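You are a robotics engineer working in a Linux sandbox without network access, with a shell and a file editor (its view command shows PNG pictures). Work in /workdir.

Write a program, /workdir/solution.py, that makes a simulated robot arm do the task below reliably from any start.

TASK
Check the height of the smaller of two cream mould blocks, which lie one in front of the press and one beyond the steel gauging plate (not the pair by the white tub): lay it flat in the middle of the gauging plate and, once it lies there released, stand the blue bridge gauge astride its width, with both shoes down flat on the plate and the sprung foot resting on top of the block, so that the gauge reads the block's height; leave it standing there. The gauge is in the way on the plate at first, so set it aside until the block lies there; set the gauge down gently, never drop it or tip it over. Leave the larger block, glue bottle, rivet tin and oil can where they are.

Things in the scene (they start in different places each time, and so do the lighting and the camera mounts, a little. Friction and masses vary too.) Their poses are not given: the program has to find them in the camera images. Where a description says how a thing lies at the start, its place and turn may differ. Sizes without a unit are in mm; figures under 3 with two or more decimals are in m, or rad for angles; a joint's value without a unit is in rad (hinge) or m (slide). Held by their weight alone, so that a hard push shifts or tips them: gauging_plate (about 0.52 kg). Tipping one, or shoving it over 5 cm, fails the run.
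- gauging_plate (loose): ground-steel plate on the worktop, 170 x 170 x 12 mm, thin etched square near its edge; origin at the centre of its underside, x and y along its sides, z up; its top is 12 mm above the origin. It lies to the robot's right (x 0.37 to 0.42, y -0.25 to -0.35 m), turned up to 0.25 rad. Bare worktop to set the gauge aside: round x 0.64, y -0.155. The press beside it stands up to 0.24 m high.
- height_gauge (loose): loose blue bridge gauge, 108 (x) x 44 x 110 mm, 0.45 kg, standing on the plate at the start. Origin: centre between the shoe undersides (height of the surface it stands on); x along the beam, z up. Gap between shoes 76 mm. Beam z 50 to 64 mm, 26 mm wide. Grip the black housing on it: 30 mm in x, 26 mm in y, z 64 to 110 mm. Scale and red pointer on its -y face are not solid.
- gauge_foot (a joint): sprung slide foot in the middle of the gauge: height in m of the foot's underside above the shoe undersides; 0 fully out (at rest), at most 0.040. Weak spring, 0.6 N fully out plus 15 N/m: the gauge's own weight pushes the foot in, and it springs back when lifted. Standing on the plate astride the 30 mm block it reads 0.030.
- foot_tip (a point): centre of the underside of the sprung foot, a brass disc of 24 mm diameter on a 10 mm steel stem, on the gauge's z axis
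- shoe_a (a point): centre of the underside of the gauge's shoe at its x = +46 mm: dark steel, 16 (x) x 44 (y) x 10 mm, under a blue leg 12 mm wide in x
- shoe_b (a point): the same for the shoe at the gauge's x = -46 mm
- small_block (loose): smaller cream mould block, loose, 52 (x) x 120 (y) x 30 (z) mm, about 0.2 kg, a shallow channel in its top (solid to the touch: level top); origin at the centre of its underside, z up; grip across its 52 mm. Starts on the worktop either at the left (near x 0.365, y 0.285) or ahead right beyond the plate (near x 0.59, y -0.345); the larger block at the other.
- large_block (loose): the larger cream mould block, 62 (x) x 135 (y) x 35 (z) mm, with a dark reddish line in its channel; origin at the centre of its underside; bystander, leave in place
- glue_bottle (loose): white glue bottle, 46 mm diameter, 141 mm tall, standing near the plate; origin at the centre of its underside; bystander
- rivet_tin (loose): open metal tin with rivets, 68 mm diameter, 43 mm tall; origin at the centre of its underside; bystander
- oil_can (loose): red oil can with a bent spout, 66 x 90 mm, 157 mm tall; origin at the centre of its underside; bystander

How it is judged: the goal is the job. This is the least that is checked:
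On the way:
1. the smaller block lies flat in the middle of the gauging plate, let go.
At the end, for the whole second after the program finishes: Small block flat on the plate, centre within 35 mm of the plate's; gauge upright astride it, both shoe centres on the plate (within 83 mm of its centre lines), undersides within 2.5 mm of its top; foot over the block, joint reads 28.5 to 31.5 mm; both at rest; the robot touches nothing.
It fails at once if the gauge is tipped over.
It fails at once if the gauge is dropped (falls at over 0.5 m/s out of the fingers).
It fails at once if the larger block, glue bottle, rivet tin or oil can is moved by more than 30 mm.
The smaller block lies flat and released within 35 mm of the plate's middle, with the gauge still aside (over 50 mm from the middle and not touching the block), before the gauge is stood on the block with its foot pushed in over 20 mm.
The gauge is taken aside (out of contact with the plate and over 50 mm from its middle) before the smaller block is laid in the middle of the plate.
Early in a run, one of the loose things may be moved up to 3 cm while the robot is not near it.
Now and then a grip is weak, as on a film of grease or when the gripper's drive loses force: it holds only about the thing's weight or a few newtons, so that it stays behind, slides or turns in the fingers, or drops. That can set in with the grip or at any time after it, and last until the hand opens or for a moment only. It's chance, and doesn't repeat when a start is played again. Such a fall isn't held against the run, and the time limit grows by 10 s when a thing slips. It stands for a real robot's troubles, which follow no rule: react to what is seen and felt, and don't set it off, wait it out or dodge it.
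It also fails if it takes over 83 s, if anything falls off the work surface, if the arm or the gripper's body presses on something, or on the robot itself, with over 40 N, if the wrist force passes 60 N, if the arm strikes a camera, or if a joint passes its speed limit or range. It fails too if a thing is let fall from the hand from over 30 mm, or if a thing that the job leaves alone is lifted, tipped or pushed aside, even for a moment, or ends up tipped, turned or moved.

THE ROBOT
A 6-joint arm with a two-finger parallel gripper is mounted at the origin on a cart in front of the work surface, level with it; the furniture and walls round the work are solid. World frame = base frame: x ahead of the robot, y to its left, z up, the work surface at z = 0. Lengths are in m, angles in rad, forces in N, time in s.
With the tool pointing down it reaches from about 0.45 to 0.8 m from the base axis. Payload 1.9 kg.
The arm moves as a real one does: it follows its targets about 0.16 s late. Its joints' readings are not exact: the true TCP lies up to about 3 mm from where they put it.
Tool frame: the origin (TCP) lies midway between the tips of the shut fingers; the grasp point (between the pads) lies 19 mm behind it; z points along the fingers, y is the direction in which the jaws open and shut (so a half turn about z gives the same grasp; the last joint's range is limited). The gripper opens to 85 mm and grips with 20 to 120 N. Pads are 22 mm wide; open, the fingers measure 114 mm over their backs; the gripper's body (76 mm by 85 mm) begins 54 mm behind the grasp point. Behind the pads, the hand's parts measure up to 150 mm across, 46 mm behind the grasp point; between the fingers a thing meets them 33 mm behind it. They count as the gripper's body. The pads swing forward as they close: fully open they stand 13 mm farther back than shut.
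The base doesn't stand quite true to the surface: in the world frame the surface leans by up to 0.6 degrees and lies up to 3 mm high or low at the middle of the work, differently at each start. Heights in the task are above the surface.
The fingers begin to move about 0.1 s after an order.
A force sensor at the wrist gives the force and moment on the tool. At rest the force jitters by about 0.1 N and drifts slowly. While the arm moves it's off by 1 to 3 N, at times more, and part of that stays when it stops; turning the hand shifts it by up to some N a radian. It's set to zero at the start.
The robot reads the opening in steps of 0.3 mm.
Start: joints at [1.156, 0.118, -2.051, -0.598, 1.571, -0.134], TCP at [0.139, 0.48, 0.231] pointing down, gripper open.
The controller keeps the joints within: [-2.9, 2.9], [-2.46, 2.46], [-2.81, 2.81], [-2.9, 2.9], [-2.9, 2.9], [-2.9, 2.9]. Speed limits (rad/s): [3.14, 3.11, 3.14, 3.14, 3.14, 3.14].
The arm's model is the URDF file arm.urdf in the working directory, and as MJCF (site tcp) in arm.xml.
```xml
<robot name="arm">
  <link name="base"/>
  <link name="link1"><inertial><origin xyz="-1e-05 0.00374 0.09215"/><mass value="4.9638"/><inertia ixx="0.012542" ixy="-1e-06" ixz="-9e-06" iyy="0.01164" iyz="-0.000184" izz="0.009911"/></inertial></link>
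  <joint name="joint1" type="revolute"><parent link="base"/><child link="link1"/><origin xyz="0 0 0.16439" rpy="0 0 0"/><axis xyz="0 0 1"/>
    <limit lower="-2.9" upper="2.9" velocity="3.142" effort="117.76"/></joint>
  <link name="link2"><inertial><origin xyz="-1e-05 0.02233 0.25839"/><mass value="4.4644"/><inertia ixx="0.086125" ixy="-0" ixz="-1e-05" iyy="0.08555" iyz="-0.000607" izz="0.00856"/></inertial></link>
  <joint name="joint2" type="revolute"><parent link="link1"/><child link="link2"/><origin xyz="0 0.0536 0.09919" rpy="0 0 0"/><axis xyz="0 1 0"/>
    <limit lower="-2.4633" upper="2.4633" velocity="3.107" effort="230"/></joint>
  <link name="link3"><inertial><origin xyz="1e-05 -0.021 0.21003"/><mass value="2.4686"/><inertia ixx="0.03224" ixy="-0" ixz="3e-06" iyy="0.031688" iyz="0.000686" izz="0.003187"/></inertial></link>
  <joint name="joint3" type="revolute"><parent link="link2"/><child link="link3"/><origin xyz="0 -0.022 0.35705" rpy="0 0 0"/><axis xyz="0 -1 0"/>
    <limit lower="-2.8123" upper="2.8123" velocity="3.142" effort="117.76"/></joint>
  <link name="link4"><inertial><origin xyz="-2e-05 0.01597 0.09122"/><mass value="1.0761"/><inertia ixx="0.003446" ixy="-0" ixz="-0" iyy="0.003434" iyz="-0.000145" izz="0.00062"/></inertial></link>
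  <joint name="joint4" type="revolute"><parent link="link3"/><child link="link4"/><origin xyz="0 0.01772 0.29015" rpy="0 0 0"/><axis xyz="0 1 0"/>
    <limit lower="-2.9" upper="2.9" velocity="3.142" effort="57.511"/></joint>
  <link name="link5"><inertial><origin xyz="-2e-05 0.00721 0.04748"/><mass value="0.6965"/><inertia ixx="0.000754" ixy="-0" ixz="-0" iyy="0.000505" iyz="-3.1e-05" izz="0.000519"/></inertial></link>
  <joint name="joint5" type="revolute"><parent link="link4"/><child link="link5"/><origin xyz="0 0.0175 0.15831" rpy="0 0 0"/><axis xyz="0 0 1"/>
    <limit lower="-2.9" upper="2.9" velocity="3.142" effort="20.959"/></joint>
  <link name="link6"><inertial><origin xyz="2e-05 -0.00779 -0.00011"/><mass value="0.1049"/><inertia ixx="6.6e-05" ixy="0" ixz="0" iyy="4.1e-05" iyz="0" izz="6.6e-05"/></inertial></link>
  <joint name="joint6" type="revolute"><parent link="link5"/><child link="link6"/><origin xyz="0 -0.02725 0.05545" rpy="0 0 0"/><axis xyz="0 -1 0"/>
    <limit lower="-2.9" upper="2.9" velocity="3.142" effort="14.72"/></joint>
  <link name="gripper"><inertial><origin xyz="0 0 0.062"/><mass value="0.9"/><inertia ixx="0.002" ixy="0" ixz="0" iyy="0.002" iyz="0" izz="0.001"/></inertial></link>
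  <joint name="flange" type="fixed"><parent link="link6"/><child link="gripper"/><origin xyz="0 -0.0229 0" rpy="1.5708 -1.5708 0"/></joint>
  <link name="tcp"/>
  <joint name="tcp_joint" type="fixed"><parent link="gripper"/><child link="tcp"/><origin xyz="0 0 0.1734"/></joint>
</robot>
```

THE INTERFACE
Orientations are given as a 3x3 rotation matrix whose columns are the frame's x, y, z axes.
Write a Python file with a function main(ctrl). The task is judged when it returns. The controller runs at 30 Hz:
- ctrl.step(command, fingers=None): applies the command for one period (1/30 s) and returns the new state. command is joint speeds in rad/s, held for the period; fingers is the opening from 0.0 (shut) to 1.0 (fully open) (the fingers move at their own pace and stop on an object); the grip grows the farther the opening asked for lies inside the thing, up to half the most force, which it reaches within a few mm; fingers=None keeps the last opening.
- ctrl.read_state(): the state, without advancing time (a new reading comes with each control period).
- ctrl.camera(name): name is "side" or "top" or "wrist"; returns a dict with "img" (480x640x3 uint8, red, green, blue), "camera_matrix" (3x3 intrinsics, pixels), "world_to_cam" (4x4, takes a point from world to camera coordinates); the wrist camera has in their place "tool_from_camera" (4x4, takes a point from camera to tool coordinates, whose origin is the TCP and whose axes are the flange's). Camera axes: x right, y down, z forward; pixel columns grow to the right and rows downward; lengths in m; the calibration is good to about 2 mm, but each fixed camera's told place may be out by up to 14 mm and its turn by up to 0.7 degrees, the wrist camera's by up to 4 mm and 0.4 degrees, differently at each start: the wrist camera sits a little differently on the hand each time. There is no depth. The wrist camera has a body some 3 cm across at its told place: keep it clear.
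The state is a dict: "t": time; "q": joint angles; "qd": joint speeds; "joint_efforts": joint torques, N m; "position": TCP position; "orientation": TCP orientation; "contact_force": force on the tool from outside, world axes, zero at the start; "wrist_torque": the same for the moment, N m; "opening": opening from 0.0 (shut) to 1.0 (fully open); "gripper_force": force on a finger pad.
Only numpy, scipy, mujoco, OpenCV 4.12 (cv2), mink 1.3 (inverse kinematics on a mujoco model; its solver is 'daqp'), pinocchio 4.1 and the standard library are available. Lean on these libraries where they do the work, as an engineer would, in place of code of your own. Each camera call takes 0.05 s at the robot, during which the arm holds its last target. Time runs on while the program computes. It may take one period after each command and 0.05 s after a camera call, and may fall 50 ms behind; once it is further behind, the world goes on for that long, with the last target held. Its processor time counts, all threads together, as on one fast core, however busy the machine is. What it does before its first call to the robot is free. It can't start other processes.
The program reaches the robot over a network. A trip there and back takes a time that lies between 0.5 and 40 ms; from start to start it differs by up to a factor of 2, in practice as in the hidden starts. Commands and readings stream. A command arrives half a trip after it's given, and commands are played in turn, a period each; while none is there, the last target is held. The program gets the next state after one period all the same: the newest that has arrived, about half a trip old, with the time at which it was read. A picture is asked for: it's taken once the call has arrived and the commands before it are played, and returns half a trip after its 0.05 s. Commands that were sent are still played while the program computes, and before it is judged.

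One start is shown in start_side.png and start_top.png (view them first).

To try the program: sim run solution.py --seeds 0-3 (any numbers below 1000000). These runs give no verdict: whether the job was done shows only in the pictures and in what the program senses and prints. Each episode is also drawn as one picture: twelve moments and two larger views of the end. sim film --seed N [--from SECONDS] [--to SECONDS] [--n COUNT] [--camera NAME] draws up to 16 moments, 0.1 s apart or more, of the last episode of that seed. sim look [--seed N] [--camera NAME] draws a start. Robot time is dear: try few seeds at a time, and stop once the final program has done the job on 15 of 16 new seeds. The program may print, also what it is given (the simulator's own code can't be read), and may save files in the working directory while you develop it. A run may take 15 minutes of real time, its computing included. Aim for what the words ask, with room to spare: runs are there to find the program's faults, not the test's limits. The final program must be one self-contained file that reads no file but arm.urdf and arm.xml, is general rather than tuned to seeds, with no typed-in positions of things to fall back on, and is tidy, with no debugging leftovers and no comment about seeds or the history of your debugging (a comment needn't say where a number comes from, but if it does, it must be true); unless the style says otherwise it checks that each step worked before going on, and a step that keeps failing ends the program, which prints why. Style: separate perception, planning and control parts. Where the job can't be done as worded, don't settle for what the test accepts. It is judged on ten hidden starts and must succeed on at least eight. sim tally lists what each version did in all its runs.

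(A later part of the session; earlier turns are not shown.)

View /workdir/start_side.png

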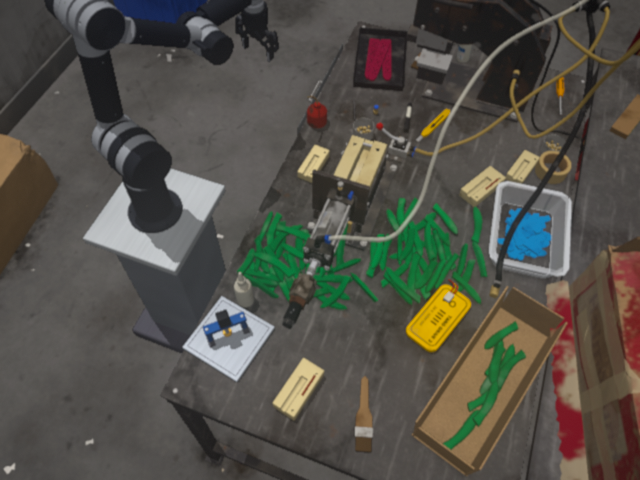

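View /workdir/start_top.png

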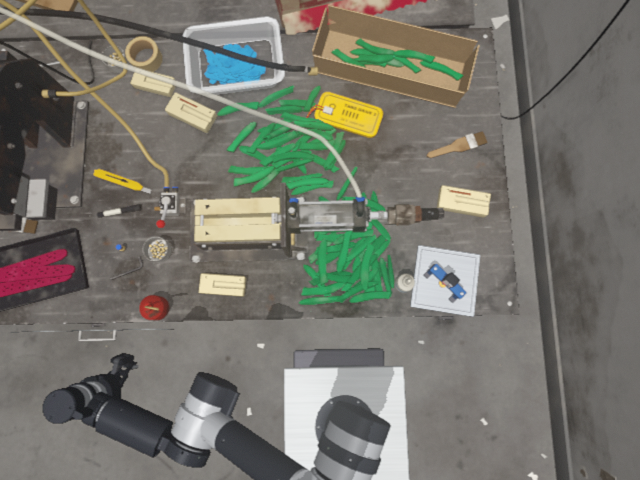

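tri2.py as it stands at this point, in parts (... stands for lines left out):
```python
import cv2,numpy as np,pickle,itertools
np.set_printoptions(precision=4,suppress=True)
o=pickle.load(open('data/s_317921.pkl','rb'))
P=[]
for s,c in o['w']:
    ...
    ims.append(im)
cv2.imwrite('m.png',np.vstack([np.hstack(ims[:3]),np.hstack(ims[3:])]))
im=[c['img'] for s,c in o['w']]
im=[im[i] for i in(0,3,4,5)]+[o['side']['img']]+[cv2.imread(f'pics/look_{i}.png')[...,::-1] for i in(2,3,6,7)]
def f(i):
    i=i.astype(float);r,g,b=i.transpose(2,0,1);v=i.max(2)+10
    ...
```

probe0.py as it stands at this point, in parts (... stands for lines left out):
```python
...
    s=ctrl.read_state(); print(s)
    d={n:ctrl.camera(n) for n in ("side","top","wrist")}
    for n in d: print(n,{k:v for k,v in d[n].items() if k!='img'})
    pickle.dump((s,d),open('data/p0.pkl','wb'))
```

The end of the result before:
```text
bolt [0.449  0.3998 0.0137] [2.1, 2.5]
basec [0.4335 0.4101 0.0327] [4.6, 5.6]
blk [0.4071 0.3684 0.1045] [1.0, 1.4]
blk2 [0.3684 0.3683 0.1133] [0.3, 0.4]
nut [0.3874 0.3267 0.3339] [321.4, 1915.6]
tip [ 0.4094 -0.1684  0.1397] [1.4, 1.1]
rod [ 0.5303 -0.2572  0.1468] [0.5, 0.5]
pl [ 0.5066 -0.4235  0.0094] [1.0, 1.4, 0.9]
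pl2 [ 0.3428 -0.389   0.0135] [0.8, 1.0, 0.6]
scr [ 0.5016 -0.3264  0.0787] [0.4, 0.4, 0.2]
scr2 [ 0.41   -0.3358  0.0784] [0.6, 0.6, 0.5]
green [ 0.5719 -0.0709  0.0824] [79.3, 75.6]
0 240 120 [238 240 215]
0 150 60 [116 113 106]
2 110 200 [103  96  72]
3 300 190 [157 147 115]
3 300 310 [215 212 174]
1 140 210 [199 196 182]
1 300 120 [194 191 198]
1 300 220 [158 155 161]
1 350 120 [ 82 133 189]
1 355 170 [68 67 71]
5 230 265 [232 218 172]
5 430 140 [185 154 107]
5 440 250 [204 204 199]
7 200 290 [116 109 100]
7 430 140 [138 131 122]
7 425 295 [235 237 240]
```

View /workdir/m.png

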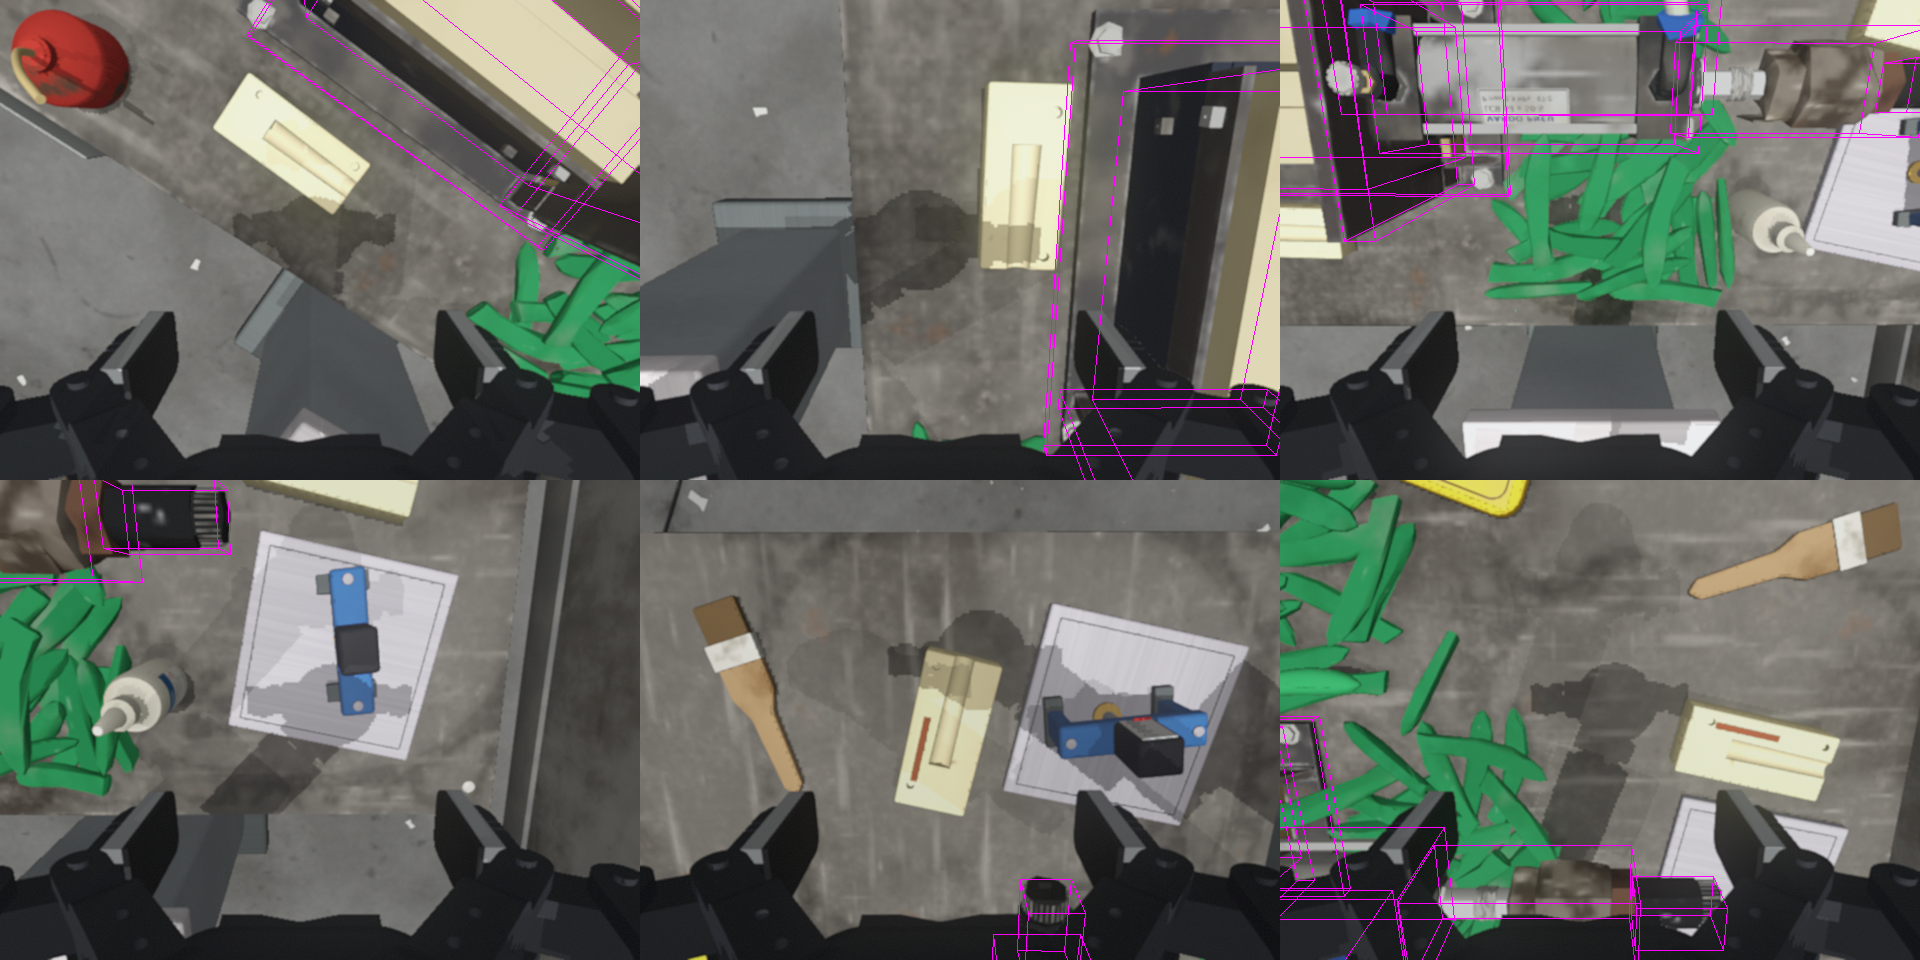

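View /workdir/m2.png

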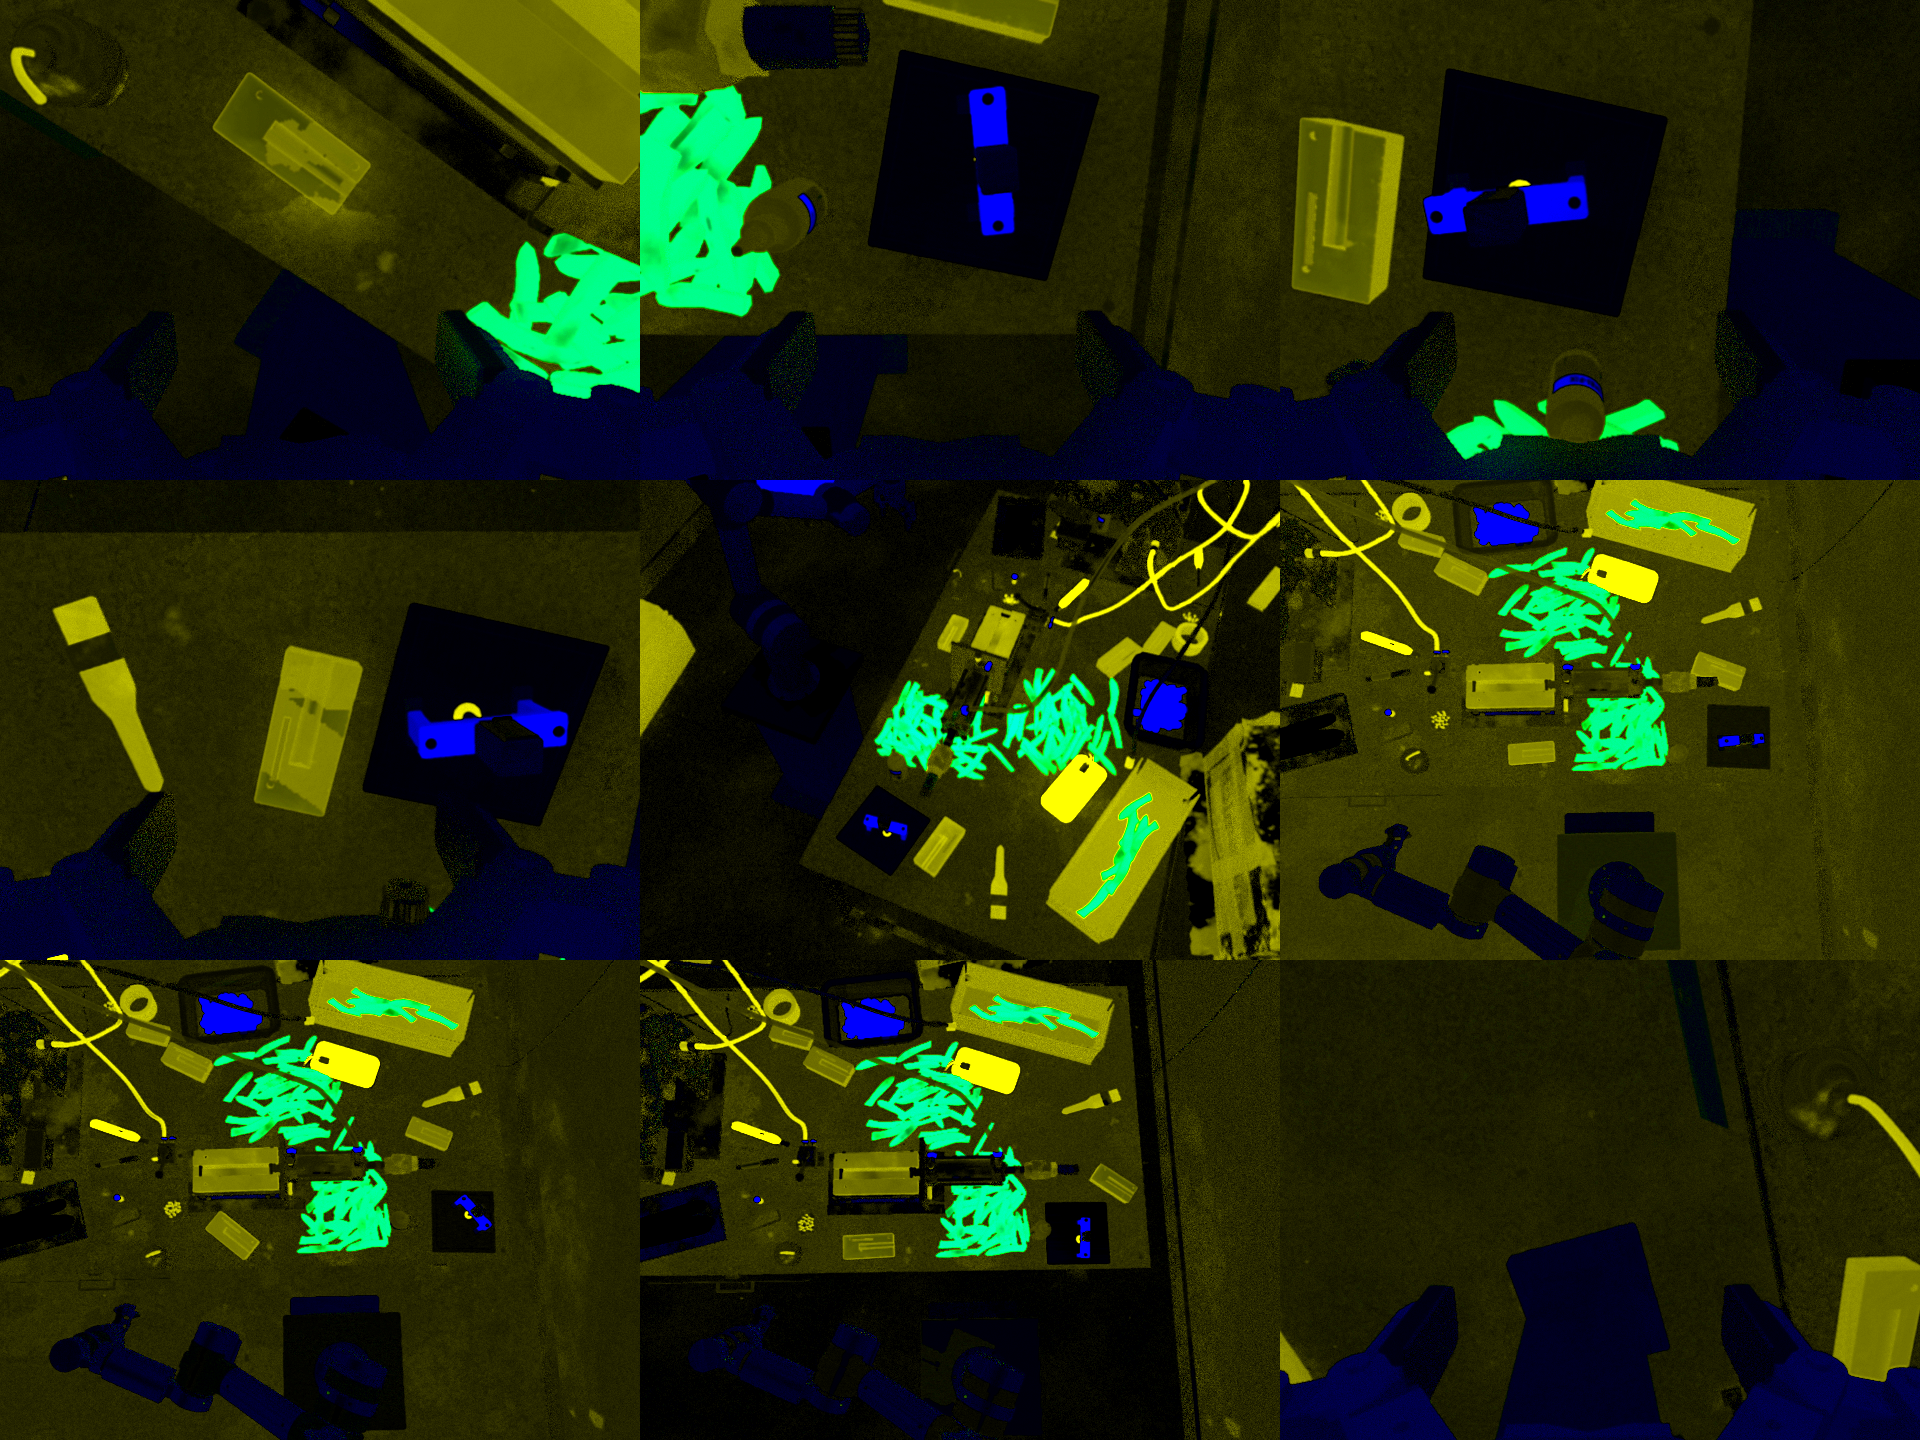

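```bash
cd /workdir; cat > solution.py <<'E'
"""Gauge the height of the smaller mould block.

The bridge gauge is set aside, the block is laid in the middle of the gauging
plate, and the gauge is stood astride it.

A pose is an array (x, y, z, yaw) in the world frame. For a thing it is the
centre of its underside; for the hand it is the TCP, with the tool pointing down.
"""
import itertools
from dataclasses import dataclass

import cv2
import mink
import mujoco
import numpy as np
from scipy.optimize import least_squares

cv2.setNumThreads(1)

# ------------------------------------------------------------------ the job

QUARTER = np.pi / 2
PLATE_SIZE = (0.170, 0.170, 0.012)
BLOCK_AREAS = ((0.365, 0.285), (0.59, -0.345))  # where to search for the blocks
PLATE_AREA = (0.395, -0.30)                     # where to search for the plate
BARE_WORKTOP = (0.655, -0.16)                   # where the gauge is set aside


@dataclass(frozen=True)
class Thing:
    name: str
    colour: str
    size: tuple
    boxes: tuple        # (low corner, high corner) of each part of that colour
    covers: tuple = ()  # parts of another colour that lie on top of those
    weight: float = 0.0
    grips: tuple = ()   # (hand yaw relative to the thing, width, TCP height), best first
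    play: float = 0.0   # gap between each open finger and the thing


GAUGE = Thing(
    "gauge", "blue", (0.108, 0.044, 0.110),
    boxes=(((-0.054, -0.013, 0.050), (0.054, 0.013, 0.064)),
           ((-0.052, -0.013, 0.010), (-0.040, 0.013, 0.050)),
           ((0.040, -0.013, 0.010), (0.052, 0.013, 0.050))),
    covers=(((-0.015, -0.013, 0.064), (0.015, 0.013, 0.110)),),
    weight=4.4, play=0.013,
    grips=((QUARTER, 0.030, 0.073), (0.0, 0.026, 0.073)))
SMALL_BLOCK = Thing(
    "small block", "cream", (0.052, 0.120, 0.030),
    boxes=(((-0.026, -0.060, 0.0), (0.026, 0.060, 0.030)),),
    weight=2.0, play=0.007,
    grips=((QUARTER, 0.052, 0.004), (QUARTER, 0.052, 0.011)))
LARGE_BLOCK = Thing(
    "large block", "cream", (0.062, 0.135, 0.035),
    boxes=(((-0.031, -0.0675, 0.0), (0.031, 0.0675, 0.035)),))


class Failure(Exception):
    """The job cannot go on."""


class Setback(Exception):
    """A step went wrong and may be tried again."""


def wrap(angle, period=2 * np.pi):
    return (angle + period / 2) % period - period / 2


def rot_z(yaw):
    c, s = np.cos(yaw), np.sin(yaw)
    return np.array([[c, -s, 0], [s, c, 0], [0, 0, 1]])


def at_height(pose, z):
    return np.array([pose[0], pose[1], z, pose[3]])


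def apart(a, b):
    return float(np.hypot(a[0] - b[0], a[1] - b[1]))


def corners(box, pose):
    return np.array(list(itertools.product(*zip(*box)))) @ rot_z(pose[3]).T + pose[:3]


# --------------------------------------------------------------- perception

class View:
    """A picture together with the camera's place when it was taken."""

    def __init__(self, img, camera_matrix, world_to_cam):
        self.rgb = cv2.GaussianBlur(img, (3, 3), 0)
        self.projection = camera_matrix @ world_to_cam[:3]

    def pixels(self, points):
        uvw = np.atleast_2d(points) @ self.projection[:, :3].T + self.projection[:, 3]
        return uvw[:, :2] / uvw[:, 2:]

    def homography(self, z):
        """From (x, y) on the level plane at height z to pixels."""
        p = self.projection
        return np.column_stack([p[:, 0], p[:, 1], p[:, 2] * z + p[:, 3]])

    def on_plane(self, pixels, z):
        pixels = np.asarray(pixels, float).reshape(-1, 1, 2)
        return cv2.perspectiveTransform(pixels, np.linalg.inv(self.homography(z)))[:, 0]

    def plan(self, centre, z, cells, cell):
        """The plane at height z as a map: columns along x, rows along y."""
        grid = np.array([[cell, 0, centre[0] - cells * cell],
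                         [0, cell, centre[1] - cells * cell], [0, 0, 1]])
        return cv2.warpPerspective(
            self.rgb, self.homography(z) @ grid, (2 * cells + 1,) * 2,
            flags=cv2.INTER_LINEAR | cv2.WARP_INVERSE_MAP,
            borderMode=cv2.BORDER_REPLICATE).astype(np.float32)

    def mask(self, colour):
        r, g, b = (c.astype(np.int16) for c in cv2.split(self.rgb))
        if colour == "blue":
            mask = (b - r > 20) & (3 * (b - r) > b) & (b > g)
        elif colour == "red":
            mask = (r - g > 30) & (4 * (r - g) > r) & (r - g > g - b)
        elif colour == "white":
            mask = (b > 140) & (abs(r - b) < 40) & (abs(r - g) < 20)
        else:
            # Cream pales towards white where it is brightly lit.
            yellow = np.minimum(r, g) - b
            mask = (((yellow > 17) & (7 * yellow > g)) | ((g > 205) & (yellow > 13))) \
                & (r - g < yellow) & (g - r < 15)
        return mask.astype(np.uint8)


def outlines(mask, bridge):
    """Outer contours of a mask, grouped where they lie within `bridge` pixels."""
    mask = cv2.morphologyEx(mask, cv2.MORPH_OPEN, np.ones((3, 3), np.uint8))
    _, labels = cv2.connectedComponents(cv2.dilate(mask, np.ones((bridge, bridge), np.uint8)))
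    groups = {}
    for contour in cv2.findContours(mask, cv2.RETR_EXTERNAL, cv2.CHAIN_APPROX_NONE)[0]:
        if len(contour) >= 12:
            u, v = contour[0, 0]
            groups.setdefault(labels[v, u], []).append(contour[:, 0])
    return [np.vstack(group) for group in groups.values()]


def silhouette_distance(view, box, pose, pixels):
    """Signed distance of pixels from the outline of a box, positive outside."""
    points = view.pixels(corners(box, pose))
    hull = points[cv2.convexHull(points.astype(np.float32), returnPoints=False)[:, 0]]
    edges = np.roll(hull, -1, axis=0) - hull
    normals = edges[:, ::-1] * (1, -1) / np.linalg.norm(edges, axis=1, keepdims=True)
    return (pixels @ normals.T - (hull * normals).sum(1)).max(1)


def fit_outline(view, thing, outline, guess, height_doubt):
    """Fit an upright thing to an outline: its pose and the share of the outline explained."""
    pixels = outline[::1 + len(outline) // 200].astype(float)

    def misfit(params):
        pose, bleed = params[:4], params[4]
        distance = np.min([silhouette_distance(view, b, pose, pixels) for b in thing.boxes], axis=0)
        for cover in thing.covers:
            distance = np.maximum(distance, -silhouette_distance(view, cover, pose, pixels))
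        return np.r_[distance - bleed, (pose[2] - guess[2]) / height_doubt, bleed]

    fit = least_squares(
        misfit, np.r_[guess, 0.0], loss="soft_l1", x_scale=(1e-3, 1e-3, 3e-3, 0.02, 1.0),
        bounds=([-np.inf, -np.inf, guess[2] - height_doubt, -np.inf, -1.0],
                [np.inf, np.inf, guess[2] + height_doubt, np.inf, 1.5]),
        ftol=1e-3, max_nfev=15)
    return fit.x[:4], float(np.mean(abs(fit.fun[:-2]) < 2.0))


def find_thing(view, thing, near, radius, height_doubt):
    """The best match for a thing within `radius` of the point `near`: (pose, quality)."""
    (x0, y0, _), (x1, y1, top) = thing.boxes[0]
    length = max(x1 - x0, y1 - y0)
    z = near[2] + top
    span = view.pixels([(near[0], near[1], z), (near[0], near[1] + 0.05, z)])
    bridge = int(apart(*span)) if thing.covers else 1
    best = (None, 0.0)
    for outline in outlines(view.mask(thing.colour), bridge):
        centre, sides, degrees = cv2.minAreaRect(view.on_plane(outline, z).astype(np.float32))
        if apart(centre, near) > radius or not 0.65 < max(sides) / length < 1.45:
            continue
        yaw = np.radians(degrees) + QUARTER * ((sides[0] > sides[1]) != (x1 - x0 > y1 - y0))
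        match = fit_outline(view, thing, outline, np.r_[centre, near[2], yaw], height_doubt)
        if match[1] > best[1]:
            best = match
    return best


def red_area(view, pose):
    """Area of red on top of a block; only the larger one bears a red line."""
    cell = 0.002
    r, g, b = cv2.split(view.plan(pose, pose[2] + SMALL_BLOCK.size[2], 30, cell))
    rows, columns = np.nonzero((r - g > 28) & (r - g > 0.8 * (g - b)))
    local = (np.column_stack([columns, rows]) - 30) * cell @ rot_z(pose[3])[:2, :2]
    return np.all(abs(local) < (0.024, 0.052), axis=1).sum() * cell ** 2


def find_plate(view, near):
    """The plate's pose, from the square that is brighter and bluer than what surrounds it."""
    cell, cells, reach = 0.002, 105, 62
    r, g, b = cv2.split(view.plan(near, near[2] + PLATE_SIZE[2], cells, cell) + 1)
    steel = np.log(np.maximum(np.minimum(r, b), 70)) + 4 * np.clip(np.log(2 * b / (r + g)), -0.12, 0.04)
    y, x = np.mgrid[-reach:reach + 1, -reach:reach + 1].astype(np.float32) * cell
    best = (0.0, None)
    for yaw in np.arange(-0.40, 0.41, 0.025):
        c, s = float(np.cos(yaw)), float(np.sin(yaw))
        inside = PLATE_SIZE[0] / 2 - np.maximum(abs(c * x + s * y), abs(c * y - s * x))
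        rim = inside * np.exp(-np.minimum((inside / 0.004) ** 2, 30))
        rim = np.maximum(rim, 0) / rim[rim > 0].sum() - np.minimum(rim, 0) / rim[rim < 0].sum()
        _, contrast, _, place = cv2.minMaxLoc(cv2.matchTemplate(steel, rim, cv2.TM_CCORR))
        if contrast > best[0]:
            best = (contrast, np.r_[near[:2] + (np.array(place) + reach - cells) * cell, near[2], yaw])
    return best[1] if best[0] > 0.3 else None


def find_round(view, colour, near, radius, z):
    """Centre of the thickest patch of a colour, bottle-sized, within `radius` of `near`."""
    disc = cv2.getStructuringElement(cv2.MORPH_ELLIPSE, (11, 11))
    mask = view.mask(colour)
    if colour == "white":
        plate = corners(((-0.09, -0.09, 0), (0.09, 0.09, PLATE_SIZE[2])), near)
        for solid in [plate] + [corners(box, np.zeros(4)) for box in PRESS]:
            cv2.fillConvexPoly(mask, cv2.convexHull(view.pixels(solid).astype(np.int32)), 0)
        mask &= 1 - (view.mask("cream") & (view.rgb[..., 0] > 215))
    _, _, stats, centres = cv2.connectedComponentsWithStats(cv2.morphologyEx(mask, cv2.MORPH_OPEN, disc))
    places = [p for p, area in zip(view.on_plane(centres, z), stats[:, cv2.CC_STAT_AREA])
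              if apart(p, near) < radius and area < 800]
    return np.r_[min(places, key=lambda p: apart(p, near)), 0, 0] if places else None


def survey(view):
    """Rough poses of the loose things, by name, from the overhead picture."""
    plate = find_plate(view, np.r_[PLATE_AREA, 0.0])
    if plate is None:
        raise Failure("the gauging plate is not to be seen")
    gauge, _ = find_thing(view, GAUGE, at_height(plate, PLATE_SIZE[2]), 0.11, 0.001)
    blocks = [find_thing(view, SMALL_BLOCK, np.r_[area, 0.0], 0.12, 0.001)[0] for area in BLOCK_AREAS]
    if gauge is None or any(block is None for block in blocks):
        raise Failure("the gauge or one of the blocks is not to be seen")
    small, large = sorted(blocks, key=lambda block: red_area(view, block))
    return {"plate": plate, GAUGE.name: gauge, SMALL_BLOCK.name: small, LARGE_BLOCK.name: large,
            "bottle": find_round(view, "white", plate, 0.28, 0.07),
            "oil can": find_round(view, "red", BLOCK_AREAS[0], 0.28, 0.04)}


def centre_wrist_camera(picture):
    """The wrist camera's mount, shifted sideways so that the open pads show evenly about the TCP."""
    mount = picture["tool_from_camera"].copy()
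    view = View(picture["img"], picture["camera_matrix"], np.linalg.inv(mount))
    half, tip = MAX_OPENING / 2, -0.013
    seen = []
    for side in (-1, 1):
        u, v = view.pixels((-0.006, side * half, tip))[0].astype(int)
        profile = np.log(view.rgb[v - 6:v + 7, u - 24:u + 25].mean(axis=(0, 2)) + 20)
        edge = u - 23 + np.argmax(side * (profile[:-2] - profile[2:]))
        seen.append(view.on_plane((edge, v), tip)[0, 1])
    if abs(seen[1] - seen[0] - MAX_OPENING) < 0.006:
        mount[1, 3] -= np.mean(seen)
    return mount


# ----------------------------------------------------------------- planning

MAX_OPENING = 0.085
TRAVEL_HEIGHT = 0.225   # TCP height that clears everything loose and the press's rod
ENOUGH_ROOM = 0.020

# Boxes round the press, which is bolted to the bench.
PRESS_BASE = ((0.435, 0.085, 0.0), (0.625, 0.420, 0.012))
PRESS = (PRESS_BASE,
         ((0.472, 0.130, 0.0), (0.590, 0.380, 0.205)),      # frame and mould
         ((0.440, 0.122, 0.0), (0.615, 0.140, 0.220)),      # end plate
         ((0.488, -0.065, 0.115), (0.572, 0.125, 0.240)),   # cylinder and fittings
         ((0.497, -0.200, 0.122), (0.561, -0.065, 0.187)),  # rod nut
         ((0.513, -0.258, 0.136), (0.547, -0.200, 0.172)))  # rod tip
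LOOSE_SIZES = {"plate": PLATE_SIZE, "bottle": (0.046, 0.046, 0.141), "oil can": (0.09, 0.09, 0.157),
               **{thing.name: thing.size for thing in (GAUGE, SMALL_BLOCK, LARGE_BLOCK)}}


@dataclass
class Transfer:
    """Hand poses for picking a thing up and setting it down."""
    pick: np.ndarray
    place: np.ndarray
    width: float
    room: float


class Planner:
    """Inverse kinematics, and the choice of grips that leave the hand the most room."""

    def __init__(self):
        spec = mujoco.MjSpec.from_file("arm.xml")
        box = mujoco.mjtGeom.mjGEOM_BOX
        for i, (low, high) in enumerate(np.array(PRESS)):
            spec.worldbody.add_geom(name=f"press{i}", type=box, pos=(low + high) / 2, size=(high - low) / 2)
        for name, size in LOOSE_SIZES.items():
            body = spec.worldbody.add_body(name=name, mocap=True)
            body.add_geom(name=name, type=box, pos=(0, 0, size[2] / 2), size=np.array(size) / 2)
        tcp = spec.site("tcp").pos
        hand = {"fingers": ((0, 0, -0.030), (0.012, 0.046, 0.024)),
                "knuckles": ((0, 0, -0.088), (0.020, 0.067, 0.034)),
                "palm": ((0, 0, -0.135), (0.038, 0.043, 0.062)),
                "camera": ((0.070, 0.003, -0.143), (0.018, 0.018, 0.018))}
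        for name, (centre, size) in hand.items():
            spec.body("gripper").add_geom(name=name, type=box, pos=tcp + centre, size=size)
        self.model = spec.compile()
        self.hand = [self.model.geom(name).id for name in hand]
        self.configuration = mink.Configuration(self.model)
        self.task = mink.FrameTask("tcp", "site", position_cost=1.0, orientation_cost=0.3)

    def joints(self, pose, start=None):
        """Joint angles for a hand pose, from nearby ones if given."""
        steps = 2
        if start is None:
            heading = np.arctan2(pose[1], pose[0]) - 0.13
            start, steps = np.array([heading, 0.4, -2.05, -0.88, QUARTER, heading - pose[3]]), 5
        self.configuration.update(start)
        rotation = mink.SO3.from_matrix(rot_z(pose[3]) * (1, -1, -1))
        self.task.set_target(mink.SE3.from_rotation_and_translation(rotation, pose[:3]))
        for _ in range(steps):
            step = mink.solve_ik(self.configuration, [self.task], 1.0, "daqp", damping=1e-6, limits=[])
            self.configuration.integrate_inplace(step, 1.0)
        return self.configuration.q

    def room(self, pose, scene, handled):
        """Least distance of the hand from all but the handled thing, counted up to ENOUGH_ROOM."""
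        if abs(np.arctan2(pose[1], pose[0]) - 0.13 - pose[3]) > 2.8:
            return -np.inf
        if abs(self.joints(pose)[2]) > 2.72:
            return -np.inf
        model, data = self.model, self.configuration.data
        obstacles = [f"press{i}" for i in range(len(PRESS))]
        for name, place in scene.items():
            if place is not None and name != handled:
                mocap = model.body(name).mocapid[0]
                data.mocap_pos[mocap] = place[:3]
                data.mocap_quat[mocap] = np.cos(place[3] / 2), 0, 0, np.sin(place[3] / 2)
                obstacles.append(name)
        mujoco.mj_kinematics(model, data)
        room = ENOUGH_ROOM
        for name, part in itertools.product(obstacles, self.hand):
            gap = mujoco.mj_geomDistance(model, data, part, model.geom(name).id, ENOUGH_ROOM, None)
            # The fingertips may come close above the flat plates.
            if name not in ("plate", "press0") or gap < 0.003:
                room = min(room, gap)
        return room

    def transfer(self, thing, scene, goals):
        """The best way to take a thing to one of the goal poses, which come best first."""
        pose = scene[thing.name]
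        best, best_score = None, -np.inf
        for rank, (turn, width, height) in enumerate(thing.grips):
            def options(place):
                hands = [np.r_[place[:2], place[2] + height, hand_yaw(place, place[3] + turn + flip)]
                         for flip in (0, np.pi)]
                return [(hand, self.room(hand, scene, thing.name)) for hand in hands]

            picks = options(pose)
            for order, goal in enumerate(goals):
                if 2 * ENOUGH_ROOM - 0.003 * (rank + order) <= best_score:
                    break
                for (pick, pick_room), (place, place_room) in itertools.product(picks, options(goal)):
                    turning = abs(pick[3] - place[3]) + abs(place[3] + QUARTER)
                    score = pick_room + place_room - 0.003 * (rank + order) - 0.0005 * turning
                    if score > best_score:
                        best, best_score = Transfer(pick, place, width, min(pick_room, place_room)), score
        if best is None:
            raise Failure(f"the {thing.name} is out of reach")
        return best


def hand_yaw(place, yaw):
    """The equivalent of `yaw` that turns the last joint least."""
    heading = np.arctan2(place[1], place[0]) - 0.13
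    return heading + wrap(yaw - heading)


def viewpoint(place, yaw, height):
    """Hand pose from which the wrist camera looks steeply down on a place."""
    xy = place[:2] - rot_z(yaw)[:2, 0] * 0.02
    return np.r_[xy, height, yaw]


def route(start, end, height):
    """Waypoints from above `start` to above `end` that lead round the press."""
    before_press = [(0.385, 0.17), (0.385, 0.09), (0.41, -0.05)]
    round_rod = [(0.46, -0.345), (0.62, -0.345)] if height < TRAVEL_HEIGHT else [(0.47, -0.25)]

    def way_to_plate(pose):
        if pose[0] > 0.53:
            return round_rod[::-1] if pose[1] > -0.27 else round_rod[:1]
        return [via for via in before_press if via[1] < pose[1]]

    out, back = way_to_plate(start), way_to_plate(end)
    vias = [via for via in out if via not in back] + [via for via in back[::-1] if via not in out]
    points = np.array([start[:2], *vias, end[:2]])
    along = np.r_[0, np.cumsum(np.linalg.norm(np.diff(points, axis=0), axis=1) + 1e-6)]
    yaws = start[3] + (end[3] - start[3]) * along / along[-1]
    return [np.r_[xy, height, yaw] for xy, yaw in zip(points, yaws)]


def trajectory(waypoints, speed, ramp):
    """Hand poses, one per control period, along the waypoints with rounded corners."""
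    waypoints = np.array(waypoints)
    steps = np.diff(waypoints, axis=0)
    spans = np.maximum(np.linalg.norm(steps[:, :3], axis=1) / speed, abs(steps[:, 3]) / TURN_SPEED)
    times = np.r_[0, np.cumsum(spans + 1e-6)]
    window = np.hanning(int(ramp * RATE) + 2)[1:-1]
    ticks = np.arange(2 - len(window), np.ceil(times[-1] * RATE) + len(window)) / RATE
    return np.column_stack([np.convolve(np.interp(ticks, times, axis), window / window.sum(), "valid")
                            for axis in waypoints.T])


# ------------------------------------------------------------------ control

RATE = 30
TURN_SPEED = 1.5
JOINT_SPEED = 2.5
FREE_SPEED, CARRY_SPEED, APPROACH_SPEED, TOUCH_SPEED = 0.40, 0.28, 0.14, 0.012
BUMP_FORCE = 14.0


class Arm:
    """Motion, gripping and sensing."""

    def __init__(self, ctrl, planner):
        self.ctrl, self.planner = ctrl, planner
        self.mount = centre_wrist_camera(ctrl.camera("wrist"))
        self.state = ctrl.read_state()
        self.target = np.array(self.state["q"])
        x_axis = self.state["orientation"][:, 0]
        self.pose = np.r_[self.state["position"], np.arctan2(x_axis[1], x_axis[0])]

    @property
    def force(self):
        return self.state["contact_force"]

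    @property
    def opening(self):
        return self.state["opening"] * MAX_OPENING

    def step_to(self, pose):
        change = self.planner.joints(pose, self.target) - self.target
        periods = int(abs(change).max() * RATE / JOINT_SPEED) + 1
        for _ in range(periods):
            self.state = self.ctrl.step(change * RATE / periods)
        self.target, self.pose = self.target + change, pose

    def hold(self, seconds, fingers=None):
        """Keep still; returns the mean force of the last few periods."""
        forces = []
        for _ in range(round(seconds * RATE)):
            self.state = self.ctrl.step(np.zeros(6), fingers)
            forces.append(self.force)
        return np.mean(forces[-3:], axis=0)

    def back_off(self, rise):
        """Pull the target back to where the lagging hand really is, and a little above."""
        self.step_to(np.r_[self.state["position"] + (0, 0, rise), self.pose[3]])

    def move(self, waypoints, speed, ramp=0.4, watch=None):
        rest = self.force
        for pose in trajectory([self.pose, *waypoints], speed, ramp):
            self.step_to(pose)
            if np.linalg.norm(self.force) > np.linalg.norm(rest) + BUMP_FORCE:
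                self.back_off(0.002)
                raise Setback("the hand bumped into something")
            if watch:
                watch()

    def lower_until(self, force, lowest, speed=TOUCH_SPEED):
        """Go down until the upward force grows by `force`; tells whether it did."""
        rest = self.hold(0.3)[2]
        while self.state["position"][2] > lowest + 0.001:
            z = self.pose[2] - speed / RATE
            self.step_to(at_height(self.pose, z))
            if self.force[2] - rest > force:
                self.back_off(0.0)
                return True
            if z < lowest - 0.01:
                break
        self.step_to(at_height(self.pose, lowest))
        return False

    def set_fingers(self, width):
        """Order an opening and wait until the fingers stand still."""
        self.hold(0.2, width / MAX_OPENING)
        for _ in range(20):
            before = self.opening
            self.hold(0.1)
            if abs(self.opening - before) < 0.0005:
                break

    def look(self):
        picture = self.ctrl.camera("wrist")
        self.hold(1 / RATE)
        tool = np.eye(4)
        tool[:3, :3], tool[:3, 3] = self.state["orientation"], self.state["position"]
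        return View(picture["img"], picture["camera_matrix"], np.linalg.inv(tool @ self.mount))

    def look_from(self, camera):
        picture = self.ctrl.camera(camera)
        return View(picture["img"], picture["camera_matrix"], picture["world_to_cam"])


# ----------------------------------------------------------------- sequence

ATTEMPTS = 4


class Job:
    def __init__(self, ctrl):
        self.planner = Planner()
        self.arm = Arm(ctrl, self.planner)
        self.scene = survey(self.arm.look_from("top"))

    def view_of(self, place, yaw, height=TRAVEL_HEIGHT):
        """Bring the empty hand over a place and take a picture."""
        arm = self.arm
        end = viewpoint(place, yaw, height)
        if apart(arm.pose, end) > 0.03 or abs(arm.pose[3] - yaw) > 0.3:
            arm.move(route(arm.pose, end, TRAVEL_HEIGHT) + [end], FREE_SPEED)
            arm.hold(0.3)
        elif abs(arm.pose[2] - height) > 0.01:
            arm.move([at_height(arm.pose, height)], FREE_SPEED)
            arm.hold(0.3)
        return arm.look()

    def measure(self, thing, view):
        pose, quality = find_thing(view, thing, self.scene[thing.name], 0.14, 0.045)
        if quality < 0.7:
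            raise Setback(f"the {thing.name} is not seen standing where it should")
        self.scene[thing.name] = pose
        return pose

    def measure_plate(self, view):
        plate = find_plate(view, self.scene["plate"])
        if plate is None:
            raise Setback("the plate is not seen")
        self.scene["plate"] = plate
        return plate

    def pick(self, thing, plan):
        """Grip a thing and lift it a little; returns its weight and how it shows in the hand."""
        arm = self.arm
        arm.hold(1 / RATE, (plan.width + 2 * thing.play) / MAX_OPENING)
        top = self.scene[thing.name][2] + thing.size[2]
        arm.move([at_height(plan.pick, arm.pose[2]), at_height(plan.pick, top + 0.015)], CARRY_SPEED)
        touched = arm.lower_until(6.0, plan.pick[2], 0.04)
        if touched:
            if arm.pose[2] > top - 0.015:
                raise Setback(f"the fingers did not get down beside the {thing.name}")
            arm.back_off(0.004)
        rest = arm.hold(0.15)
        arm.set_fingers(0.0)
        if abs(arm.opening - plan.width) > 0.004:
            raise Setback(f"the fingers did not close on the {thing.name}")
        look = self.in_hand(thing)
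        arm.move([at_height(arm.pose, arm.pose[2] + 0.012)], 0.05, ramp=0.25)
        weight = (rest - arm.hold(0.35))[2]
        if weight < 0.5 * thing.weight or self.shifted(thing, look):
            arm.lower_until(weight + 2.0, plan.pick[2])
            raise Setback(f"the {thing.name} slipped as it was lifted")
        return weight, look

    def in_hand(self, thing):
        view = self.arm.look()
        region = np.zeros(view.rgb.shape[:2], np.uint8)
        pixels = view.pixels(corners(thing.boxes[0], self.scene[thing.name]))
        cv2.fillConvexPoly(region, cv2.convexHull(pixels.astype(np.int32)), 1)
        region = cv2.dilate(region, np.ones((25, 25), np.uint8))
        return region, view.mask(thing.colour) & region

    def shifted(self, thing, look):
        region, before = look
        now = self.arm.look().mask(thing.colour) & region
        return np.count_nonzero(before ^ now) > 0.12 * np.count_nonzero(before)

    def carry(self, thing, plan, height):
        arm = self.arm

        def still_held():
            self.scene[thing.name][:2] = arm.state["position"][:2]
            if arm.opening < plan.width - 0.006:
                raise Setback(f"the {thing.name} slipped out of the fingers")

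        arm.move(route(arm.pose, plan.place, height), CARRY_SPEED, watch=still_held)

    def set_down(self, thing, plan, weight, look):
        arm = self.arm
        if arm.pose[2] > plan.place[2] + 0.08:
            arm.move([at_height(plan.place, plan.place[2] + 0.06)], CARRY_SPEED)
        arm.hold(0.15)
        if not self.shifted(thing, look):
            arm.move([at_height(plan.place, plan.place[2] + 0.010)], APPROACH_SPEED)
        if not arm.lower_until(weight + 2.0, plan.place[2] - 0.012):
            raise Setback(f"the {thing.name} met nothing to stand on")
        arm.hold(0.15)

    def let_go(self, thing, plan):
        arm = self.arm
        arm.set_fingers(plan.width + 2 * thing.play)
        arm.move([at_height(arm.pose, TRAVEL_HEIGHT)], CARRY_SPEED)
        arm.hold(0.3, 1.0)

    def bring(self, thing, goals, arrived):
        """Move a thing to one of `goals()`, trying again until `arrived(pose, view)` holds."""
        for _ in range(ATTEMPTS):
            try:
                plan = self.planner.transfer(thing, self.scene, goals())
                self.measure(thing, self.view_of(plan.pick, plan.pick[3]))
                plan = self.planner.transfer(thing, self.scene, goals())
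                try:
                    weight, look = self.pick(thing, plan)
                    low = plan.pick[1] < -0.22 or plan.pick[0] > 0.53 or thing is GAUGE
                    self.carry(thing, plan, plan.pick[2] - self.scene[thing.name][2] + 0.07 if low else TRAVEL_HEIGHT)
                    self.set_down(thing, plan, weight, look)
                    self.scene[thing.name][:3] = goals()[0][:3]
                finally:
                    self.scene[thing.name][3] += self.arm.pose[3] - plan.pick[3]
                    self.let_go(thing, plan)
                view = self.arm.look()
                if arrived(self.measure(thing, view), view):
                    return
                raise Setback(f"the {thing.name} is not where it belongs")
            except Setback as setback:
                print(f"{self.arm.state['t']:.1f} s: {setback}")
        raise Failure(f"the {thing.name} could not be brought to its place")

    def find_work(self):
        rough = self.scene["plate"]
        view = self.view_of(rough, -QUARTER)
        self.scene["plate"] = at_height(rough, self.measure(GAUGE, view)[2] - PLATE_SIZE[2])
        shift = self.measure_plate(view)[:2] - rough[:2]
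        for name in (SMALL_BLOCK.name, LARGE_BLOCK.name, "bottle", "oil can"):
            if self.scene[name] is not None:
                self.scene[name][:2] += shift

    def set_gauge_aside(self):
        spot = np.r_[BARE_WORKTOP, self.scene["plate"][2], 0.0]
        self.bring(GAUGE, lambda: [spot], lambda pose, view: apart(pose, spot) < 0.03)

    def lay_block(self):
        def goals():
            return [self.scene["plate"] + (0, 0, PLATE_SIZE[2], turn) for turn in (0, QUARTER, 0.5, -0.5)]

        self.measure_plate(self.view_of(self.scene["plate"], -QUARTER))
        self.bring(SMALL_BLOCK, goals, lambda pose, view: apart(pose, self.measure_plate(view)) < 0.015)

    def stand_gauge(self):
        block = self.scene[SMALL_BLOCK.name]

        def astride(pose, view):
            offset = (pose[:3] - block[:3]) @ rot_z(block[3])
            return np.all(abs(offset) < (0.011, 0.025, 0.012)) and abs(wrap(pose[3] - block[3], np.pi)) < 0.25

        self.bring(GAUGE, lambda: [at_height(block, self.scene["plate"][2] + PLATE_SIZE[2])], astride)


def main(ctrl):
    try:
        job = Job(ctrl)
        job.find_work()
        job.set_gauge_aside()
        job.lay_block()
        job.stand_gauge()
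        print("Done: the gauge stands astride the small block on the plate.")
    except (Failure, Setback) as reason:
        print(f"Stopped: {reason}.")
E
cat > off.py <<'E'
import pickle,time,numpy as np,cv2,mujoco
from solution import *
np.set_printoptions(precision=4,suppress=True,linewidth=170)
print(mujoco.__version__)
o=pickle.load(open('data/s_317921.pkl','rb'));s0,d0=pickle.load(open('data/p0.pkl','rb'))
t=o['top'];pl=Planner()
for f in [f'pics/look_{i}.png' for i in range(1,7)]+['start_top.png']:
    v=View(cv2.imread(f)[...,::-1].copy(),t['camera_matrix'],t['world_to_cam']);t0=time.time();sc=survey(v);print(f,time.time()-t0,sc,[red_area(v,sc[n])*1e6 for n in('small block','large block')])
    t0=time.time();print(pl.transfer(GAUGE,sc,[np.r_[BARE_WORKTOP,0,0]]));sc['gauge']=np.r_[BARE_WORKTOP,0,0]
    print(pl.transfer(SMALL_BLOCK,sc,[sc['plate']+(0,0,.012,a) for a in(0,QUARTER,.5,-.5)]),time.time()-t0)
print(centre_wrist_camera(d0['wrist'])[:3,3],[centre_wrist_camera(c)[1,3] for s,c in o['w']])
M=centre_wrist_camera(o['w'][4][1]);sc=survey(View(t['img'],t['camera_matrix'],t['world_to_cam']))
for i,(s,c) in enumerate(o['w']):
    T=np.eye(4);T[:3,:3]=s['orientation'];T[:3,3]=s['position'];v=View(c['img'],c['camera_matrix'],np.linalg.inv(T@M))
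    for th in(GAUGE,SMALL_BLOCK,LARGE_BLOCK):
        t0=time.time();r=find_thing(v,th,sc[th.name],.1,.045)
        if r[1]:print(i,th.name,r,round(time.time()-t0,3))
    if i in(3,4,5):t0=time.time();print(i,find_plate(v,sc['plate']),time.time()-t0)
E
python off.py
```

```text
3.10.0
pics/look_1.png 0.08819127082824707 {'plate': array([ 0.393, -0.352,  0.   , -0.025]), 'gauge': array([ 0.4035, -0.3527,  0.0119,  2.2155]), 'small block': array([ 0.3582,  0.2565, -0.0001,  2.8501]), 'large block': array([ 0.5707, -0.3499,  0.0002,  2.9038]), 'bottle': array([ 0.4045, -0.2121,  0.    ,  0.    ]), 'oil can': array([0.3345, 0.4737, 0.    , 0.    ])} [np.float64(0.0), np.float64(332.0)]
Transfer(pick=array([ 0.4035, -0.3527,  0.0849, -2.4969]), place=array([ 0.655 , -0.16  ,  0.073 , -1.5708]), width=0.03, room=0.02)
Transfer(pick=array([ 0.3582,  0.2565,  0.0039, -1.8623]), place=array([ 0.393 , -0.352 ,  0.016 , -1.5958]), width=0.052, room=0.02) 0.004792451858520508
pics/look_2.png 0.0746464729309082 {'plate': array([ 0.425, -0.332,  0.   , -0.075]), 'gauge': array([ 0.4102, -0.3259,  0.0119,  1.6378]), 'small block': array([0.4002, 0.2306, 0.    , 0.0366]), 'large block': array([ 0.6087, -0.29  ,  0.0004,  2.7077]), 'bottle': None, 'oil can': array([0.3821, 0.532 , 0.    , 0.    ])} [np.float64(0.0), np.float64(323.99999999999994)]
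Transfer(pick=array([ 0.4102, -0.3259,  0.0849, -3.0746]), place=array([ 0.655 , -0.16  ,  0.073 , -1.5708]), width=0.03, room=0.02)
Transfer(pick=array([0.4002, 0.2306, 0.011 , 1.6074]), place=array([ 0.425 , -0.332 ,  0.023 ,  1.4958]), width=0.052, room=0.00412742188301013) 0.009189367294311523
pics/look_3.png 0.066497802734375 {'plate': array([ 0.411, -0.344,  0.   , -0.05 ]), 'gauge': array([ 0.4294, -0.3585,  0.0117,  0.6193]), 'small block': array([ 0.658 , -0.2668,  0.    ,  2.712 ]), 'large block': array([0.3953, 0.2825, 0.0008, 2.4319]), 'bottle': None, 'oil can': array([0.3331, 0.4807, 0.    , 0.    ])} [np.float64(0.0), np.float64(300.0)]
Transfer(pick=array([ 0.4294, -0.3585,  0.0847, -0.9515]), place=array([ 0.655 , -0.16  ,  0.073 , -1.5708]), width=0.03, room=0.02)
Transfer(pick=array([ 0.658 , -0.2668,  0.004 , -2.0004]), place=array([ 0.411 , -0.344 ,  0.016 , -1.6208]), width=0.052, room=0.02) 0.004098653793334961
pics/look_4.png 0.07467818260192871 {'plate': array([ 0.403, -0.372,  0.   ,  0.075]), 'gauge': array([ 0.378 , -0.3715,  0.0118,  1.7512]), 'small block': array([ 0.6054, -0.3489, -0.    ,  2.7229]), 'large block': array([0.3781, 0.2429, 0.0005, 0.5013]), 'bottle': array([ 0.4262, -0.1745,  0.    ,  0.    ]), 'oil can': array([0.3973, 0.453 , 0.    , 0.    ])} [np.float64(0.0), np.float64(339.99999999999994)]
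Transfer(pick=array([ 0.378 , -0.3715,  0.0848, -2.9612]), place=array([ 0.655 , -0.16  ,  0.073 , -1.5708]), width=0.03, room=0.02)
Transfer(pick=array([ 0.6054, -0.3489,  0.004 , -1.9895]), place=array([ 0.403 , -0.372 ,  0.016 , -1.4958]), width=0.052, room=0.02) 0.004645586013793945
pics/look_5.png 0.06707215309143066 {'plate': array([ 0.427, -0.316,  0.   , -0.225]), 'gauge': array([ 0.4404, -0.324 ,  0.0117,  0.101 ]), 'small block': array([ 0.3743,  0.3266, -0.0002,  3.08  ]), 'large block': array([ 0.5774, -0.3106,  0.0003,  2.9048]), 'bottle': array([ 0.4036, -0.1621,  0.    ,  0.    ]), 'oil can': array([0.3291, 0.5003, 0.    , 0.    ])} [np.float64(0.0), np.float64(312.0)]
Transfer(pick=array([ 0.4404, -0.324 ,  0.0847, -1.4698]), place=array([ 0.655 , -0.16  ,  0.073 , -1.5708]), width=0.03, room=0.02)
Transfer(pick=array([ 0.3743,  0.3266,  0.0038, -1.6324]), place=array([ 0.427 , -0.316 ,  0.016 , -1.7958]), width=0.052, room=0.02) 0.0045087337493896484
pics/look_6.png 0.06590390205383301 {'plate': array([ 0.383, -0.27 ,  0.   , -0.025]), 'gauge': array([ 0.3657, -0.2744,  0.0116,  3.0798]), 'small block': array([ 0.5129, -0.3772, -0.0003,  2.5031]), 'large block': array([0.3666, 0.2921, 0.0006, 0.0233]), 'bottle': None, 'oil can': array([0.3515, 0.5017, 0.    , 0.    ])} [np.float64(0.0), np.float64(300.0)]
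Transfer(pick=array([ 0.3657, -0.2744,  0.0846, -1.6326]), place=array([ 0.655 , -0.16  ,  0.073 , -1.5708]), width=0.03, room=0.02)
Transfer(pick=array([ 0.5129, -0.3772,  0.0037, -2.2093]), place=array([ 0.383 , -0.27  ,  0.016 , -1.5958]), width=0.052, room=0.02) 0.004418849945068359
start_top.png 0.06779670715332031 {'plate': array([ 0.361, -0.292,  0.   , -0.2  ]), 'gauge': array([ 0.3565, -0.2818,  0.0118,  0.7566]), 'small block': array([ 0.3711,  0.3099, -0.0002,  3.0265]), 'large block': array([ 0.5764, -0.3576,  0.0002,  2.9178]), 'bottle': array([ 0.3537, -0.1673,  0.    ,  0.    ]), 'oil can': array([0.3185, 0.4867, 0.    , 0.    ])} [np.float64(0.0), np.float64(363.99999999999994)]
Transfer(pick=array([ 0.3565, -0.2818,  0.0848, -0.8142]), place=array([ 0.655 , -0.16  ,  0.073 , -1.5708]), width=0.03, room=0.02)
Transfer(pick=array([ 0.3711,  0.3099,  0.0038, -1.6859]), place=array([ 0.361 , -0.292 ,  0.016 , -1.7708]), width=0.052, room=0.02) 0.004246711730957031
[ 0.0698  0.0017 -0.1429] [np.float64(0.002541631793449309), np.float64(0.002541631793449333), np.float64(0.0025416317934493496), np.float64(0.002541631793449309), np.float64(0.0027064940234656047), np.float64(0.002541631793449347), np.float64(0.0027064940234655666)]
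0 small block (array([ 0.379 ,  0.3231, -0.0062,  3.1095]), 0.994475138121547) 0.004
1 small block (array([ 0.3988,  0.3142, -0.0028,  3.1165]), 0.9943502824858758) 0.005
3 gauge (array([ 0.4549, -0.3323, -0.0014,  0.1102]), 0.8531073446327684) 0.008
3 large block (array([ 0.5479, -0.3142, -0.0309,  0.0117]), 0.45454545454545453) 0.006
3 [ 0.441 -0.324  0.    -0.2  ] 0.04428291320800781
4 gauge (array([ 0.4577, -0.3286,  0.0041,  0.1143]), 0.8370786516853933) 0.01
4 large block (array([ 0.5983, -0.3149, -0.0075,  2.9107]), 0.9941176470588236) 0.01
4 [ 0.443 -0.324  0.    -0.2  ] 0.0441281795501709
5 gauge (array([ 0.4501, -0.3256, -0.0027,  0.0959]), 0.7447916666666666) 0.012
5 large block (array([ 0.5946, -0.3119, -0.0174,  2.9131]), 1.0) 0.007
5 [ 0.443 -0.324  0.    -0.2  ] 0.0450129508972168
6 large block (array([ 0.5904, -0.3205, -0.0101,  2.9131]), 0.9790209790209791) 0.008
```

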